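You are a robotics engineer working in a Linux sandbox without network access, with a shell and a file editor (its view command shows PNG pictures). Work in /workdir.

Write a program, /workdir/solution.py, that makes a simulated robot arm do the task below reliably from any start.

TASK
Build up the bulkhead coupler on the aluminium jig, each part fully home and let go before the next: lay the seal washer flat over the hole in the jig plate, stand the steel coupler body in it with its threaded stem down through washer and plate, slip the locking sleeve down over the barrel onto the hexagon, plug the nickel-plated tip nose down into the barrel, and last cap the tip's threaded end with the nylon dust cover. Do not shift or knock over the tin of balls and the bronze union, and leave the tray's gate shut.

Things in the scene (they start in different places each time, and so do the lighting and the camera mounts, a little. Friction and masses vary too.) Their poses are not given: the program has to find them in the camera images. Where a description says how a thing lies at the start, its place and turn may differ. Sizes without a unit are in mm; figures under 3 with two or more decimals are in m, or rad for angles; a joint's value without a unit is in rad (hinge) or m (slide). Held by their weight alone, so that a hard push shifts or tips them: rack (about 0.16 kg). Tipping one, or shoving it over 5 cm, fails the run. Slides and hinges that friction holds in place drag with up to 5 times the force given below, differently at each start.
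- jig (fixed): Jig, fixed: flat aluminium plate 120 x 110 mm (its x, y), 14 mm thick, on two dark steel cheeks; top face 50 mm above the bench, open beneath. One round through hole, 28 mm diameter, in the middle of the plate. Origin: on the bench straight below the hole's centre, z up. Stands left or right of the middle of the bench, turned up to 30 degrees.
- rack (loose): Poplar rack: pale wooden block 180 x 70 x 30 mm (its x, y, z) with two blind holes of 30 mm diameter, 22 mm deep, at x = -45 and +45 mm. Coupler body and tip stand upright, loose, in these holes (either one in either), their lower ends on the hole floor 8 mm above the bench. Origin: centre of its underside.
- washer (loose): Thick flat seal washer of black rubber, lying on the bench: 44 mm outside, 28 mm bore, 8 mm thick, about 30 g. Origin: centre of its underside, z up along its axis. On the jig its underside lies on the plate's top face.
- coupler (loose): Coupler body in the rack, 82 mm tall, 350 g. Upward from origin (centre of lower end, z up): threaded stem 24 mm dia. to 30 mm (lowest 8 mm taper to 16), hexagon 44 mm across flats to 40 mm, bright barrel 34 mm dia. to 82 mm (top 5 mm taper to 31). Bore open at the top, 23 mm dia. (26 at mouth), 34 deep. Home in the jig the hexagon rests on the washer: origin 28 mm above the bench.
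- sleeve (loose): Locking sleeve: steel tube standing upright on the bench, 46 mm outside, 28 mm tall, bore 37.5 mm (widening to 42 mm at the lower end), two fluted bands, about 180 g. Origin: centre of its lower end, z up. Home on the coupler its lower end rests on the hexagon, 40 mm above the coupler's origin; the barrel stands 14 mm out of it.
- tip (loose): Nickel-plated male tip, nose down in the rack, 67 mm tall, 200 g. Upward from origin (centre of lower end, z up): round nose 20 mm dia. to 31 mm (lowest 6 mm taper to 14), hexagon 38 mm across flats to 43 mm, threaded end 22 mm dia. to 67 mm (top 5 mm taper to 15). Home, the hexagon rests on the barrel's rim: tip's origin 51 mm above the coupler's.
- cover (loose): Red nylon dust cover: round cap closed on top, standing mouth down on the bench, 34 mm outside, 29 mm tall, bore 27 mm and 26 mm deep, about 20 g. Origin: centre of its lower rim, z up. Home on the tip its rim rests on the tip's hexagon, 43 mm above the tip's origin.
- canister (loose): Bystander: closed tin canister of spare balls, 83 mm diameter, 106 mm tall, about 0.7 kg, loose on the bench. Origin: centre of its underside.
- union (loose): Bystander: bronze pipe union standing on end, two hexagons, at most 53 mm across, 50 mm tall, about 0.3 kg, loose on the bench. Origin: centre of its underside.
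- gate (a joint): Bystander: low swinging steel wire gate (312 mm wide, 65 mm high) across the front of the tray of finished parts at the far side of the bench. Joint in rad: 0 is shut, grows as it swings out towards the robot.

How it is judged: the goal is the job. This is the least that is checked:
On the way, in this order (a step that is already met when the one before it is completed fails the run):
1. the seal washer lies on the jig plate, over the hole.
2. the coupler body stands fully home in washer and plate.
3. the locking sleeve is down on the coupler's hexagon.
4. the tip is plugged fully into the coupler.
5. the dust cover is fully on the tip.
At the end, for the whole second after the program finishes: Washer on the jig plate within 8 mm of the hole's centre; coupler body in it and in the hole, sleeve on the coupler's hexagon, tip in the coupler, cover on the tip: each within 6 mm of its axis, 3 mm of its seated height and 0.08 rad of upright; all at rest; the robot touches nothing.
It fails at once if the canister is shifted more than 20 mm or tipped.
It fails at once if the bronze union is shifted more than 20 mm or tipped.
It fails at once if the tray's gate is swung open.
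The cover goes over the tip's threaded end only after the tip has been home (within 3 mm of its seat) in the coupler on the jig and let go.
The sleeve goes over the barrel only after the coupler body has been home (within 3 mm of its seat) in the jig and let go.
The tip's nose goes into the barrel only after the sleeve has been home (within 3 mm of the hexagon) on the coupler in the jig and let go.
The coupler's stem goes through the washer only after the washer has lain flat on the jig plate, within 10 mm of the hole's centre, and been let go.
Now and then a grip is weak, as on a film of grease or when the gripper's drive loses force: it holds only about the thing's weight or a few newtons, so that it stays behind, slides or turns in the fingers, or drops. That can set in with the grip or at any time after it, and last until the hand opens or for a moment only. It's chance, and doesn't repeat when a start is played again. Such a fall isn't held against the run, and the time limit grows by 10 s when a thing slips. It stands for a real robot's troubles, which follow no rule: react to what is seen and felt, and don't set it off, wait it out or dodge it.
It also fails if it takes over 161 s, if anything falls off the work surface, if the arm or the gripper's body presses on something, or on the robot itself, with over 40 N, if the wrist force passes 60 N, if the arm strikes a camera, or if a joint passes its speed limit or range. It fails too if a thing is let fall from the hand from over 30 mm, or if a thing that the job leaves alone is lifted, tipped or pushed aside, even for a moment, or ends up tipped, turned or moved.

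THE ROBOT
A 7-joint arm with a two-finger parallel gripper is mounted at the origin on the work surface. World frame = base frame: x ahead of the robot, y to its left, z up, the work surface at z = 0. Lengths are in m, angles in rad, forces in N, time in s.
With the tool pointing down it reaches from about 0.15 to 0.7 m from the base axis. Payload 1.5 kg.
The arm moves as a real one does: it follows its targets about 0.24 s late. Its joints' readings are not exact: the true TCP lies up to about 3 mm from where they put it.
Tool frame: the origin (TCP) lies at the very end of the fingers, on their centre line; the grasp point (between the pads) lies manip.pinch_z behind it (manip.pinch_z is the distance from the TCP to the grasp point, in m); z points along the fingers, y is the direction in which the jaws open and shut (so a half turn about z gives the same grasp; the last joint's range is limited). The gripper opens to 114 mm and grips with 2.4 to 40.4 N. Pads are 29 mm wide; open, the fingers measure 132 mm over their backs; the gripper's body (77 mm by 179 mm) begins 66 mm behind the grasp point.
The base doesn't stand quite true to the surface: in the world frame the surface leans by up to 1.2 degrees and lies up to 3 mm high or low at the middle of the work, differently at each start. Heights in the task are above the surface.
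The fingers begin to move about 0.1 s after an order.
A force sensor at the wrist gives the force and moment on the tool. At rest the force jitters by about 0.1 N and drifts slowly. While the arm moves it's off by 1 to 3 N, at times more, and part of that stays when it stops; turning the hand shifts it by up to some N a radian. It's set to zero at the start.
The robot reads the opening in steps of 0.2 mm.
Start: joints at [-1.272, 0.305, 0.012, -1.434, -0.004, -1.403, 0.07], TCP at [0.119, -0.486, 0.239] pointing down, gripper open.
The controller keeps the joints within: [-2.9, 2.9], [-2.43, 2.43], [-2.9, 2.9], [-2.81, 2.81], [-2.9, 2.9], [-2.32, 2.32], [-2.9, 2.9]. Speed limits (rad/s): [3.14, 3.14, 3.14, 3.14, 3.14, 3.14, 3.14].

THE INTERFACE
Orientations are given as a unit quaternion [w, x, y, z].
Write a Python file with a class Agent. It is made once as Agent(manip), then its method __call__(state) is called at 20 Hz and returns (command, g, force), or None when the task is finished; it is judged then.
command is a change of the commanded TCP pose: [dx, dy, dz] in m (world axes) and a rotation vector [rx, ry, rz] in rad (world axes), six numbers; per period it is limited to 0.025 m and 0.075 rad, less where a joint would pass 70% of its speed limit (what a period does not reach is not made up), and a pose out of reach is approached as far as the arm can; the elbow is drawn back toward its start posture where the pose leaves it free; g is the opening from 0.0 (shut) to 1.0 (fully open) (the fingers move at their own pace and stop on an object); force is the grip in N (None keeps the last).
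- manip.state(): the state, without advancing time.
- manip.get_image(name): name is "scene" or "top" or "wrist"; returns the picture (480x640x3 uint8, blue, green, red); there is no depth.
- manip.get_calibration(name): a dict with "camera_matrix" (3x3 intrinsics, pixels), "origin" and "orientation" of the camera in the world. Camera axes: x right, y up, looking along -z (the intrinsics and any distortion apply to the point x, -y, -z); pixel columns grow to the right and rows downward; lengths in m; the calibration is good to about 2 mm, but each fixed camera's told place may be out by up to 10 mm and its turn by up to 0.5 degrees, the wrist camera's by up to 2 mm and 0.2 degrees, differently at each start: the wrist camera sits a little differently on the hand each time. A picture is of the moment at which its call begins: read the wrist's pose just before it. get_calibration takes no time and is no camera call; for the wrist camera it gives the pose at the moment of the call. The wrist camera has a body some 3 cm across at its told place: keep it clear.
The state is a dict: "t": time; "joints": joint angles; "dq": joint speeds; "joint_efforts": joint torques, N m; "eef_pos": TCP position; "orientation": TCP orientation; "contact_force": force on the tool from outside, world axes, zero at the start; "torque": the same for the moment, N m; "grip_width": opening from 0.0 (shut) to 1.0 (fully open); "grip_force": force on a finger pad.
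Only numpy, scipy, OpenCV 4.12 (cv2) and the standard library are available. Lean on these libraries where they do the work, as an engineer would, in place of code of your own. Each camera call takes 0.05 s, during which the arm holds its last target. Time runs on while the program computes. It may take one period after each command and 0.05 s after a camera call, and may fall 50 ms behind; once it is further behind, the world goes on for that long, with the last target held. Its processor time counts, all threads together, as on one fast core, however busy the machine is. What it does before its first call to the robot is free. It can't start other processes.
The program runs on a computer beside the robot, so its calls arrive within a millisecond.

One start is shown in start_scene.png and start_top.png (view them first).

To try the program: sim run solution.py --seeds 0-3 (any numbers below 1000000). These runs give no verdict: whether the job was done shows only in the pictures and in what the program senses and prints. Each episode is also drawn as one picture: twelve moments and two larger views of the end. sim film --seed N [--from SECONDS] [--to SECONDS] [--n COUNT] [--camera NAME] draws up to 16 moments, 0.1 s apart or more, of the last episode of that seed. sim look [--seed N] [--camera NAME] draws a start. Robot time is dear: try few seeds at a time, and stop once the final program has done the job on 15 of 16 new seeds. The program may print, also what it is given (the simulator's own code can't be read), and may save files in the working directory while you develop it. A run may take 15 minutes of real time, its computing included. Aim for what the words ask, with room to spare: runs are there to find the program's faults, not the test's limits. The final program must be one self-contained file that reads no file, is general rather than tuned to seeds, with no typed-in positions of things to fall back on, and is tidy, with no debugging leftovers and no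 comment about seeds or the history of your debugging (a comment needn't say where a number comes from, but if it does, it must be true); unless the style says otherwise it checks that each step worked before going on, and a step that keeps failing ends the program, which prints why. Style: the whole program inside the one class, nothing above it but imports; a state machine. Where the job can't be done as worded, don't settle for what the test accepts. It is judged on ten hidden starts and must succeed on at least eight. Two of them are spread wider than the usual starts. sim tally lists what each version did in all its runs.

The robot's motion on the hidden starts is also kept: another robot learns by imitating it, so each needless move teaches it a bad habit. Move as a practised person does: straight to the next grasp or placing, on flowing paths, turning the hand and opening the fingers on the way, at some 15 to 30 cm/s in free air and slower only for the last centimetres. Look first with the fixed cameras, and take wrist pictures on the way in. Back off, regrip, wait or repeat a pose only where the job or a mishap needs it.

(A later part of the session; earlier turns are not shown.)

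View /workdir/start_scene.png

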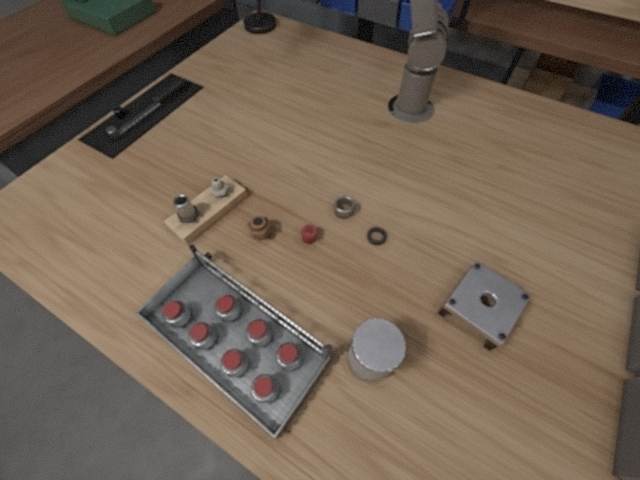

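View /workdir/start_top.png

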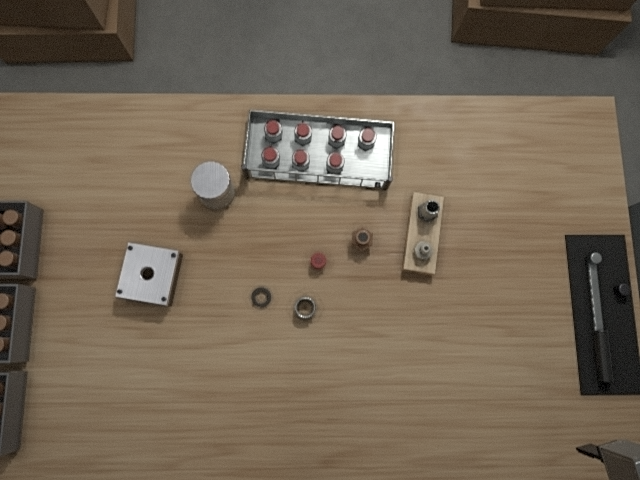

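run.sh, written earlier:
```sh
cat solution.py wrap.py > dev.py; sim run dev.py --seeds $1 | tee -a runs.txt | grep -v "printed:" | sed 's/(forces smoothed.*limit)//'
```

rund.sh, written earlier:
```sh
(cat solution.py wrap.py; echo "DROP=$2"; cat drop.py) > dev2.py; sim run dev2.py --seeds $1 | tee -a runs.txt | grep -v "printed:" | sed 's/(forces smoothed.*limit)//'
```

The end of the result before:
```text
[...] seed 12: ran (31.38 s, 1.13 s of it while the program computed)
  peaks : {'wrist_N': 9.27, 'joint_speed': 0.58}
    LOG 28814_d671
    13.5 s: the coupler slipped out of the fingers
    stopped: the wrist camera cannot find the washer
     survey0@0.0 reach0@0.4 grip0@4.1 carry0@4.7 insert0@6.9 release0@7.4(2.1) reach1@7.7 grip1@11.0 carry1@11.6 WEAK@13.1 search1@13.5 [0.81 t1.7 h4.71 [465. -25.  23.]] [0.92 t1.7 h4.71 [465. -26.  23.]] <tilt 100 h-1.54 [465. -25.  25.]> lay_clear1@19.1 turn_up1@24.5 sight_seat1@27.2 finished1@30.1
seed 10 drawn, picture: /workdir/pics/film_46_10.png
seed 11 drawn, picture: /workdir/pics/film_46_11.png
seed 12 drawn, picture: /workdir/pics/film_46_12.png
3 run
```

```bash
cd /workdir && cat -n solution.py | sed -n 1,520p
```

```bash
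cd /workdir && cat -n solution.py | sed -n 520,1100p
```

```bash
cd /workdir && cat wrap.py drop.py run.sh rund.sh show.py; ls; sim tally
```

```text
     1	from types import SimpleNamespace as Record
     2	
     3	import cv2
     4	import numpy as np
     5	from scipy.spatial.distance import cdist
     6	from scipy.spatial.transform import Rotation
     7	
     8	
     9	class Agent:
    10	    """Builds the bulkhead coupler on the jig.
    11	
    12	    A state machine: each state is a generator that yields once per control period and
    13	    returns the name of the next state.
    14	
    15	        survey, then for each part:  reach > grip > carry > insert > release,  then withdraw
    16	        after a mishap:              regrip, sight_seat, unjam, search, lay_clear, turn_up
    17	
    18	    Lengths are in m. A hand pose is [x, y, z, yaw, pitch], pointing down at pitch 0. A part's
    19	    tilt is the angle by which its top is tipped towards its heading.
    20	    """
    21	
    22	    PERIOD = 0.05
    23	    ORDER = ("washer", "coupler", "sleeve", "tip", "cover")
    24	    # top: height of the top face; rims: radii of the circles seen on it; radius: widest point;
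    25	    # width: diameter where it is gripped; grip: height of the fingertips on the part;
    26	    # rest, seat: height of its origin above the bench at the start and at home;
    27	    # engage: travel from first touch to home; force: grip in N;
    28	    # outline: (height, radius) in mm, as seen when it lies on its side;
    29	    # lying: height of its origin and its tilt then; underside: rims seen when it is upside down.
    30	    SHAPES = {
    31	        "washer": Record(top=0.008, rims=(0.0141, 0.02195), radius=0.022, width=0.044, grip=0.0025,
    32	                         rest=0.0, seat=0.050, engage=0.0, force=20, outline=None, underside=None),
    33	        "coupler": Record(top=0.082, rims=(0.01274, 0.0155), radius=0.026, width=0.034, grip=0.048,
    34	                          rest=0.008, seat=0.028, engage=0.030, force=38, lying=(0.0274, 1.705), underside=None,
    35	                          outline=((0, 8), (8, 12), (30, 12), (30, 25), (40, 25), (40, 17), (77, 17), (82, 15.5))),
    36	        "sleeve": Record(top=0.028, rims=(0.01875, 0.0229), radius=0.023, width=0.046, grip=0.005,
    37	                         rest=0.0, seat=0.068, engage=0.042, force=35, lying=(0.023, np.pi / 2),
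    38	                         underside=(0.021, 0.023), outline=((0, 23), (28, 23))),
    39	        "tip": Record(top=0.067, rims=(0.00497,), radius=0.022, width=0.022, grip=0.046,
    40	                      rest=0.008, seat=0.079, engage=0.031, force=38, lying=(0.019, np.pi / 2), underside=None,
    41	                      outline=((0, 7), (6, 10), (31, 10), (31, 22), (43, 22), (43, 11), (62, 11), (67, 7.5))),
    42	        "cover": Record(top=0.029, rims=(0.009, 0.0166), radius=0.017, width=0.034, grip=0.007,
    43	                        rest=0.0, seat=0.122, engage=0.024, force=20, lying=(0.017, np.pi / 2),
    44	                        underside=(0.0135, 0.017), outline=((0, 17), (29, 17))),
    45	        "jig": Record(top=0.050, rims=(0.0145,), rest=0.0),
    46	    }
    47	    START = np.array([0.119, -0.486, 0.239])    # the controller's first target
    48	    EYE = np.array([0.072, -0.025, -0.166])     # the wrist camera in the tool frame
    49	    STROKE = 0.114
    50	    FINGER_GAP = 0.026      # total play between open fingers and part
    51	    SPEED, ACCEL, TURN_RATE = 0.28, 0.6, 1.2
    52	    MARGIN = 0.018          # air kept between the hand or its load and other things
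    53	    MAX_MISHAPS = 8         # for one part
    54	    JAM_OFFSETS = ((0, 0), (0.005, 0), (-0.005, 0), (0, 0.005), (0, -0.005), (0.01, 0), (-0.01, 0))
    55	    CELL, MAP_CORNER, MAP_SIZE = 0.002, (0.14, -0.54), (420, 540)    # grid of the overhead map
    56	    VIVID = np.eye(3) + 2.5 * (np.eye(3) - 1 / 3)    # colour mix that stresses hue over brightness
    57	    UP = np.array([0.0, 0.0, 1.0])
    58	
    59	    def __init__(self, manip):
    60	        cv2.setNumThreads(1)
    61	        self.manip = manip
    62	        self.state = self.earlier = None
    63	        self.phase, self.routine = "survey", None
    64	        self.step = 0                   # index into ORDER
    65	        self.mishaps = dict.fromkeys(self.ORDER, 0)
    66	        self.unchecked = None           # part that was let go and is still to be seen home
    67	        self.opening, self.force = self.STROKE, 20.0
    68	        self.target = self.sent = None
    69	        self.history = []               # (time, position) of the latest commands
    70	        self.drift = np.zeros(3)        # lasting difference between command and reading
    71	        self.touching = False
    72	        self.leave_height = 0.0         # the next path goes straight up to here first
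    73	        self.load = None                # the part in the fingers, see take_hold
    74	        self.mount_error = np.zeros(3)
    75	        self.last_picture = -1.0
    76	        self.bench_points = []
    77	
    78	    def __call__(self, state):
    79	        self.state, self.earlier = state, self.state or state
    80	        while self.phase != "finished":
    81	            if self.routine is None:
    82	                self.routine = getattr(self, self.phase)()
    83	            try:
    84	                next(self.routine)
    85	                return self.command(), self.opening / self.STROKE, self.force
    86	            except StopIteration as end:
    87	                self.phase, self.routine = end.value, None
    88	        return None
    89	
    90	    @property
    91	    def name(self):
    92	        return self.ORDER[self.step]
    93	
    94	    @property
    95	    def shape(self):
    96	        return self.SHAPES[self.name]
    97	
    98	    @property
    99	    def tcp(self):
   100	        return np.asarray(self.state["eef_pos"])
   101	
   102	    @property
   103	    def gap(self):
   104	        return self.state["grip_width"] * self.STROKE
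   105	
   106	    # ------------------------------------------------------------------ states of the job
   107	
   108	    def survey(self):
   109	        """Find everything from above."""
   110	        missing = self.map_bench()
   111	        if missing:
   112	            return self.give_up("cannot find the " + ", ".join(missing))
   113	        self.calibrate_mount()
   114	        yield
   115	        axes = self.rotation(self.state["orientation"])
   116	        self.target = np.r_[self.tcp, np.arctan2(axes[1, 0], axes[0, 0]), 0.0]
   117	        start = self.START if np.linalg.norm(self.tcp - self.START) < 0.01 else self.tcp
   118	        self.sent = (start, Rotation.from_matrix(axes))
   119	        self.history = [(-np.inf, start)]
   120	        # At the jig the hand is turned so that the camera leads the washer in and sees the hole.
   121	        course = self.bearing(self.things["jig"].at - self.things["washer"].at)
   122	        self.jig_yaw = np.clip(0.0, course - 1.1, course + 1.1)
   123	        return "reach"
   124	
   125	    def reach(self):
   126	        """Go to the next part, checking the last one on the way out and sighting this one on the way in."""
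   127	        name, shape, part = self.name, self.shape, self.things[self.name]
   128	        yaw, opening = self.choose_grasp(part.at + shape.grip * self.UP)
   129	        goal = lambda: np.r_[part.at + shape.grip * self.UP, yaw, 0.0]
   130	        above = shape.top - shape.grip + 0.008
   131	        waited = 0
   132	        pace = lambda left: 1.0 if part.views else np.clip((left - above) / 0.02, 0, 1)
   133	        for left in self.follow(self.plan(goal(), above + 0.03, opening, 0.02), goal, pace=pace):
   134	            if self.unchecked:
   135	                self.sight_stack()
   136	                if self.tcp[2] > self.leave_height - 0.005 and not self.check_stack():
   137	                    self.step -= 1
   138	                    return self.mishap("is not home", "search")
   139	            else:
   140	                self.opening = opening
   141	                if left < 0.2 and self.tcp[2] > part.at[2] + shape.top and self.picture_due(0.2):
   142	                    self.sight(name)
   143	                waited += not part.views and left < above + 0.01
   144	                if waited > 15:
   145	                    return self.mishap("is not where it was", "search")
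   146	            if self.bumped():
   147	                return self.mishap("cannot be reached freely", "search")
   148	            yield
   149	        if not self.mishaps[name]:
   150	            self.note_bench(name)
   151	        return "grip"
   152	
   153	    def grip(self):
   154	        """Close the fingers on the standing part."""
   155	        part = self.things[self.name]
   156	        yield from self.settle(0.003)
   157	        if not (yield from self.take_hold(part.at, 0.0, self.jig_yaw)):
   158	            return self.mishap("is not in the fingers", "search")
   159	        self.sight_load()
   160	        self.leave_height = self.tcp[2] + (0.034 if self.shape.rest else 0.012)
   161	        error = self.seat_error(part.at)
   162	        engaged = np.linalg.norm(error[:2]) < 0.005 and error[2] < 0.5 * self.shape.engage
   163	        return "insert" if engaged and self.step else "carry"
   164	
   165	    def carry(self):
   166	        """Lift the part and bring it over its seat, watching and feeling the grip."""
   167	        shape, jig, load = self.shape, self.things["jig"], self.load
   168	        goal = lambda: self.seat_pose() + np.r_[0, 0, shape.engage + 0.005, 0, 0]
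   169	        drop = 0.02 if jig.views else 0.045
   170	        for left in self.follow(self.plan(goal(), drop, self.gap, 0.03), goal, lead=np.inf):
   171	            weak = self.state["grip_force"] < 0.5 * shape.force or load.first[2] - load.offset[2] > 0.004
   172	            if weak and not load.pitch and np.linalg.norm(self.load_origin() - self.things[self.name].at) < 0.01:
   173	                return self.mishap("slipped at the lift", "regrip")
   174	            if self.dropped():
   175	                return self.mishap("slipped out of the fingers", "search")
   176	            if self.picture_due(0.15 if self.step == 0 else 0.25):
   177	                view = self.wrist_view()
   178	                self.sight_load(view)
   179	                if self.step == 0:
   180	                    self.sight("jig", view)
   181	            if left < 0.025 and not jig.views:
   182	                return "sight_seat"
   183	            yield
   184	        return "insert"
   185	
   186	    def insert(self):
   187	        """Lower the part until it is felt to stop, and check how deep it went."""
   188	        shape, jig = self.shape, self.things["jig"]
   189	        yield from self.lower(self.seat_pose()[2], shape.engage)
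   190	        if self.dropped():
   191	            origin = np.r_[self.load_origin()[:2], jig.at[2] + shape.seat]
   192	        else:
   193	            if self.name != "sleeve":    # the barrel hides the rim of a seated sleeve
   194	                self.sight_load()
   195	            origin = self.load_origin()
   196	        self.short = short = self.seat_error(origin)[2]
   197	        if shape.engage and short > 0.6 * shape.engage:
   198	            return "unjam"
   199	        if self.step < 2 and abs(short) < 0.005:
   200	            jig.at[2] += 0.6 * short
   201	        self.things[self.name] = self.belief(origin, 0.002, 0.001)
   202	        return "release"
   203	
   204	    def release(self):
   205	        """Let go; the part is checked while the hand rises."""
   206	        tilted = bool(self.load.pitch)
   207	        yield from self.let_go()
   208	        self.leave_height = self.things[self.name].at[2] + self.shape.top + 0.012 + 0.012 * tilted
   209	        self.unchecked = self.name
   210	        if self.name == "sleeve":
   211	            self.leave_height += 0.014
   212	            self.things["coupler"] = self.belief(self.things["coupler"].at, 0.002, 0.0005)
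   213	        if self.step == len(self.ORDER) - 1:
   214	            return "withdraw"
   215	        self.step += 1
   216	        return "reach"
   217	
   218	    def withdraw(self):
   219	        """Rise clear of the finished coupler and check the cover."""
   220	        for _ in self.move(np.r_[self.target[:2], self.leave_height + 0.03, self.target[3:]]):
   221	            self.sight_stack()
   222	            yield
   223	        yield from self.settle(0.005)
   224	        if not self.check_stack():
   225	            return self.mishap("is not home", "search")
   226	        print("all five parts are home")
   227	        return "finished"
   228	
   229	    # ------------------------------------------------------------------ states after a mishap
   230	
   231	    def mishap(self, what, remedy):
   232	        """Report a mishap with the present part; returns the next state."""
   233	        self.mishaps[self.name] += 1
   234	        if self.mishaps[self.name] > self.MAX_MISHAPS:
   235	            return self.give_up(f"the {self.name} {what}, after {self.MAX_MISHAPS} earlier mishaps with it")
   236	        print(f"{self.state['t']:.1f} s: the {self.name} {what}")
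   237	        return remedy
   238	
   239	    @staticmethod
   240	    def give_up(reason):
   241	        print("stopped:", reason)
   242	        return "finished"
   243	
   244	    def regrip(self):
   245	        """The grip gave way as the lift began: open, see where the part stands and take it again."""
   246	        self.target = np.r_[self.load.taken_at[:2], self.tcp[2], self.load.taken_at[3:]]
   247	        yield from self.let_go()
   248	        part = yield from self.sight_again()
   249	        if not part.views or np.linalg.norm(part.at[:2] - self.tcp[:2]) > 0.011:
   250	            return "search"
   251	        yield from self.move(np.r_[part.at + self.shape.grip * self.UP, self.target[3:]])
   252	        return "grip"
   253	
   254	    def sight_seat(self):
   255	        """Hold the load beside its seat to see it: the hole stayed hidden, or the hand is now tilted."""
   256	        name = ("jig", "washer", None, "coupler")[self.step]
   257	        seat = self.belief(self.things[name].at, 0.005, 0.002) if self.step else self.things[name]
   258	        goal = self.seat_pose()
   259	        goal[:3] += Rotation.from_euler("z", goal[3]).apply([-0.06, 0.07, self.shape.engage + 0.06])
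   260	        for _ in self.follow(self.plan(goal, 0.0, self.gap, 0.05), lambda: goal):
   261	            if self.dropped():
   262	                return self.mishap("slipped out of the fingers", "search")
   263	            yield
   264	        yield from self.settle(0.003)
   265	        for _ in range(3):
   266	            self.sight(name, part=seat)
   267	            yield
   268	        self.load.seat = seat
   269	        return "carry" if seat.views else self.give_up(f"the wrist camera cannot find the {name}")
   270	
   271	    def unjam(self):
   272	        """The part stands on the rim: lift it off and try a little to one side."""
   273	        if self.load.jams == len(self.JAM_OFFSETS):
   274	            return self.give_up(f"the {self.name} will not go in")
   275	        print(f"{self.state['t']:.1f} s: the {self.name} stands on the rim")
   276	        goal = self.seat_pose()
   277	        goal[:3] += Rotation.from_euler("z", goal[3]).apply([*self.JAM_OFFSETS[self.load.jams], 0])
   278	        goal[2] = self.tcp[2] + 0.009
   279	        self.load.jams += 1
   280	        yield from self.move(np.r_[self.target[:2], goal[2:]])
   281	        yield from self.move(goal)
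   282	        yield from self.settle(0.002)
   283	        return "insert"
   284	
   285	    def search(self):
   286	        """Look for the part with the wrist camera, first where it was lost and then round about."""
   287	        name, shape = self.name, self.shape
   288	        lost_at, self.unchecked = self.tcp.copy(), None
   289	        self.target[2] = max(self.target[2], self.tcp[2])
   290	        was_lifting = self.load and not self.load.pitch and np.linalg.norm(self.load.taken_at[:2] - lost_at[:2]) < 0.04
   291	        yield from self.let_go()
   292	        if was_lifting and (yield from self.sight_again()).views > 1:
   293	            self.leave_height = self.things[name].at[2] + shape.top + 0.012
   294	            return "reach"
   295	        self.leave_height = self.tcp[2] + 0.04
   296	        for offset in ((0, 0), (0, 0.2), (0.17, 0), (0, -0.2), (-0.17, 0)):
   297	            spot = lost_at + [*offset, 0]
   298	            spot *= min(1.0, 0.68 / np.linalg.norm(spot[:2]))
   299	            yaw = np.clip(self.target[3], self.bearing(spot) - 0.8, self.bearing(spot) + 0.8)
   300	            part = self.identify((yield from self.look_down(spot + 0.04 * self.level(yaw), 0.21, yaw)), spot, 0.16)
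   301	            if part:
   302	                yaw = self.fallen_yaw(part) if part.tilt else yaw
   303	                height = max(0.15, part.middle[2] + 0.08)
   304	                view = yield from self.look_down(part.middle, height, yaw)
   305	                part = self.identify(view, part.middle, 0.04)
   306	            if not part:
   307	                continue
   308	            if part.tilt and shape.rest:    # it may rest on either end, so the slope takes a second view
   309	                aside = self.level(part.heading + np.pi / 2)
   310	                aside *= -0.15 if aside @ part.middle > 0 else 0.15
   311	                self.triangulate(part, (view, (yield from self.look_down(part.middle + aside, height, yaw))))
   312	            self.things[name] = self.belief(part.at, 0.004, 0.003)
   313	            self.fallen = part
   314	            return "lay_clear" if part.tilt else "reach"
   315	        return self.give_up(f"cannot find the {name}")
   316	
   317	    def lay_clear(self):
   318	        """Pick the fallen part up from above and lay it where, and the way, a tilted hand can take it."""
   319	        shape, part = self.shape, self.fallen
   320	        yaw = self.fallen_yaw(part)
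   321	        if not shape.rest:    # which end of a lying sleeve or cover is its top shows once it stands
   322	            part.heading = yaw
   323	            part.at = part.middle - self.axis(part) * shape.top / 2
   324	        pinch = self.fallen_pinch(part)
   325	        pinch[2] = max(pinch[2], part.support + self.manip.pinch_z + 0.004)
   326	        grasp = self.pinch_pose(pinch, yaw, 0.0)
   327	        self.opening = shape.width + self.FINGER_GAP
   328	        for _ in self.follow(self.plan(grasp, 0.06, self.opening, 0.02), lambda: grasp):
   329	            if self.bumped():
   330	                return self.mishap("cannot be reached freely", "search")
   331	            yield
   332	        yield from self.settle(0.003)
   333	        if not (yield from self.take_hold(part.at, part.tilt)):
   334	            return self.mishap("is not in the fingers", "search")
   335	        self.leave_height = self.tcp[2] + 0.02
   336	        spot, part.heading = self.clear_spot(pinch, grasp[3])
   337	        part.tilt = np.pi if part.tilt == np.pi else shape.lying[1]
   338	        if not (yield from self.set_down(spot, part)):
   339	            return self.mishap("slipped out of the fingers", "search")
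   340	        return "turn_up"
   341	
   342	    def turn_up(self):
   343	        """Take the part with the hand tilted over it and swing the hand over: a quarter turn."""
   344	        shape, part = self.shape, self.fallen
   345	        turn = np.pi / 2 if part.tilt == np.pi else part.tilt
   346	        pinch = self.fallen_pinch(part)
   347	        pinch[2] = max(pinch[2], self.bench_height(pinch) + 0.0225)
   348	        grasp = self.pinch_pose(pinch, part.heading, turn / 2)
   349	        yield from self.swing(grasp)
   350	        yield from self.settle(0.002)
   351	        if not (yield from self.take_hold(part.at, part.tilt)):
   352	            return self.mishap("is not in the fingers", "search")
   353	        self.leave_height = self.tcp[2] + 0.03
   354	        if shape.rest:    # cannot stand on the bench: it goes home straight from this grip
   355	            self.load.yaw = self.tilted_yaw(part.heading)
   356	            if not self.sight_load():
   357	                return self.mishap("does not lie as it seemed to", "search")
   358	            self.things[self.name].at = part.at
   359	            self.leave_height += 0.03
   360	            return "sight_seat"
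   361	        part.tilt -= turn
   362	        if not (yield from self.set_down(pinch, part)):
   363	            return self.mishap("slipped out of the fingers", "search")
   364	        return "turn_up" if part.tilt else "search"
   365	
   366	    # ------------------------------------------------------------------ the stack and the bench
   367	
   368	    def seat_error(self, origin, name=None):
   369	        return origin - self.things["jig"].at - self.SHAPES[name or self.name].seat * self.UP
   370	
   371	    def seat_pose(self):
   372	        """Hand pose that puts the load home."""
   373	        base = self.load.seat or self.things[("jig", "jig", "coupler", "coupler", "tip")[self.step]]
   374	        origin = np.r_[base.at[:2], self.things["jig"].at[2] + self.shape.seat]
   375	        return self.load_pose(origin, self.load.yaw, 0.0)
   376	
   377	    def sight_stack(self):
   378	        """Look at the part just placed; a seated sleeve shows by the barrel standing out of it."""
   379	        if self.picture_due(0.15):
   380	            self.sight("coupler" if self.unchecked == "sleeve" else self.unchecked)
   381	
   382	    def check_stack(self):
   383	        """Whether the part just placed was felt and seen to be home."""
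   384	        name, self.unchecked = self.unchecked, None
   385	        error = self.seat_error(self.things[name].at, name)
   386	        seen = self.things["coupler" if name == "sleeve" else name].views > 0
   387	        across, height = (0.004, 0.004) if name == "washer" else (0.008, 0.006)
   388	        if abs(self.target[4]) > 0.3:    # a tilted arm reads a little differently from an upright one
   389	            self.things[name].at[:2] = self.things["jig"].at[:2]
   390	        return seen and np.linalg.norm(error[:2]) < across and abs(error[2]) < height
   391	
   392	    def bench_height(self, point):
   393	        """Height of the bench, from a plane through the places measured so far."""
   394	        jig = self.things["jig"]
   395	        points = np.reshape(self.bench_points + [jig.at] * bool(jig.views), (-1, 3))
   396	        rows = np.vstack([np.c_[points[:, :2] - [0.5, 0], np.ones(len(points))] / 0.0015,
   397	                          np.diag([1 / 0.012, 1 / 0.012, 1 / 0.004])])
   398	        plane = np.linalg.lstsq(rows, np.r_[points[:, 2] / 0.0015, 0, 0, 0], rcond=None)[0]
   399	        return plane @ [point[0] - 0.5, point[1], 1]
   400	
   401	    def note_bench(self, name):
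   402	        """Pass what the wrist camera found at a part on to the things seen only from above."""
   403	        part = self.things[name]
   404	        self.bench_points.append(part.at - self.shape.rest * self.UP)
   405	        shift = (part.at - part.prior)[:2] * (self.step == 0)
   406	        self.fixtures[:, :2] += shift
   407	        self.rack += shift
   408	        for other, thing in self.things.items():
   409	            if not thing.views:
   410	                height = self.bench_height(thing.at) + self.SHAPES[other].rest
   411	                self.things[other] = self.belief(np.r_[thing.at[:2] + shift, height], 0.008, 0.003)
   412	
   413	    # ------------------------------------------------------------------ the hand and its load
   414	
   415	    def take_hold(self, origin, tilt, yaw=None):
   416	        """Close the fingers; returns whether they stopped on something of the part's width.
   417	
   418	        The load keeps: pitch, at which the hand holds it upright; offset, of its origin from the TCP
   419	        at that pitch and yaw 0 (first: as gripped); yaw, with which it is to go onto the jig;
   420	        seat, if that was sighted afresh.
   421	        """
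   422	        self.opening, self.force = 0.0, self.shape.force
   423	        start, before = self.state["t"], np.inf
   424	        while self.state["t"] < start + 0.3 or before - self.gap > 0.001:
   425	            before = self.gap
   426	            yield
   427	        self.load = Record(pitch=self.target[4] - tilt, yaw=yaw, gap=self.gap, taken_at=self.target.copy(),
   428	                           first=None, seat=None, jams=0)
   429	        self.load.offset = (origin - self.tcp) @ self.load_axes(self.state) * [1, 0, 1]
   430	        return abs(self.gap - self.shape.width) < 0.004
   431	
   432	    def let_go(self, play=FINGER_GAP):
   433	        self.opening = self.shape.width + play
   434	        while self.gap < self.opening - 0.6 * play:
   435	            yield
   436	        self.load, self.touching = None, False
   437	
   438	    def dropped(self):
   439	        return self.gap < self.load.gap - 0.009
   440	
   441	    def bumped(self):
   442	        return np.linalg.norm(self.state["contact_force"]) > 15
   443	
   444	    def load_axes(self, state):
   445	        """The load's axes in the world."""
   446	        return self.rotation(state["orientation"]) @ self.orientation(0.0, self.load.pitch).as_matrix().T
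   447	
   448	    def load_origin(self):
   449	        return self.tcp + self.load_axes(self.state) @ self.load.offset
   450	
   451	    def load_pose(self, origin, heading, tilt):
   452	        """Hand pose that gives the load this origin, heading and tilt."""
   453	        offset = Rotation.from_euler("yz", [tilt, heading]).apply(self.load.offset)
   454	        return np.r_[origin - offset, heading, self.load.pitch + tilt]
   455	
   456	    def pinch_pose(self, point, yaw, pitch):
   457	        """Hand pose with the grasp point at the given point."""
   458	        return np.r_[point + self.orientation(yaw, pitch).apply([0, 0, self.manip.pinch_z]), yaw, pitch]
   459	
   460	    def axis(self, part):
   461	        return np.sin(part.tilt) * self.level(part.heading) + np.cos(part.tilt) * self.UP
   462	
   463	    def fallen_pinch(self, part):
   464	        """The point of a fallen part's axis at which tilted fingers clear its hexagon and the bench."""
   465	        along = self.shape.top - 0.022 if part.tilt == np.pi else self.shape.grip + 0.019
   466	        return part.at + along * self.axis(part)
   467	
   468	    def fallen_yaw(self, part):
   469	        """The yaw for picking a fallen part up from above, within the last joint's range."""
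   470	        if part.tilt == np.pi:
   471	            return self.choose_grasp(part.middle)[0]
   472	        radial, turn = self.bearing(part.middle), 2 * np.pi if self.shape.rest else np.pi
   473	        twist = (part.heading - radial + turn / 2) % turn - turn / 2
   474	        return radial + np.clip(twist, -2.7, 2.7)
   475	
   476	    def origin_height(self, tilt):
   477	        """Height of the part's origin above what it rests on."""
   478	        return {0.0: 0.0, np.pi: self.shape.top}.get(tilt, self.shape.lying[0])
   479	
   480	    def set_down(self, spot, part):
   481	        """Put the load on the bench with the part's heading and tilt; returns whether it stayed in the fingers."""
   482	        origin = np.r_[spot[:2], self.bench_height(spot) + self.origin_height(part.tilt)]
   483	        goal = self.load_pose(origin, part.heading, part.tilt)
   484	        goal[:2] = spot[:2]
   485	        hover = goal + np.r_[0, 0, 0.008, 0, 0]
   486	        for _ in self.follow(self.plan(hover, 0.025, self.gap, 0.03), lambda: hover):
   487	            if self.dropped():
   488	                return False
   489	            yield
   490	        yield from self.lower(goal[2], 0.0)
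   491	        if self.dropped():
   492	            return False
   493	        part.at = self.load_origin()
   494	        self.bench_points.append(part.at - self.origin_height(part.tilt) * self.UP)
   495	        yield from self.let_go(0.016)
   496	        return True
   497	
   498	    def lower(self, height, engage):
   499	        """Go down to about the given TCP height until the load is felt to rest, yielding to side forces."""
   500	        rest_force = np.array(self.state["contact_force"])
   501	        clock = self.state["t"] - self.PERIOD
   502	        self.touching = True
   503	        while not self.dropped() and self.target[2] > height - 0.010:
   504	            dt, clock = min(self.state["t"] - clock, 0.1), self.state["t"]
   505	            felt = self.state["contact_force"] - rest_force
   506	            left = self.tcp[2] - height
   507	            if felt[2] > (3.0 if left < 0.003 else 10.0):
   508	                break
   509	            if left > engage + 0.004:
   510	                rest_force += 0.3 * np.clip(felt, -1, 1)
   511	            speed = 0.03 if left > engage - 0.005 else 0.055
   512	            self.target[2] -= dt * np.clip(0.014 + 4 * (self.target[2] - height), 0.014, speed)
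   513	            side = np.linalg.norm(felt[:2])
   514	            if side > 1.5:
   515	                self.target[:2] += dt * 0.0012 * felt[:2] * (1 - 1.5 / side)
   516	            yield
   517	        self.target[2] = self.tcp[2]
   518	        yield
   519	
   520	    # ------------------------------------------------------------------ keeping clear
```

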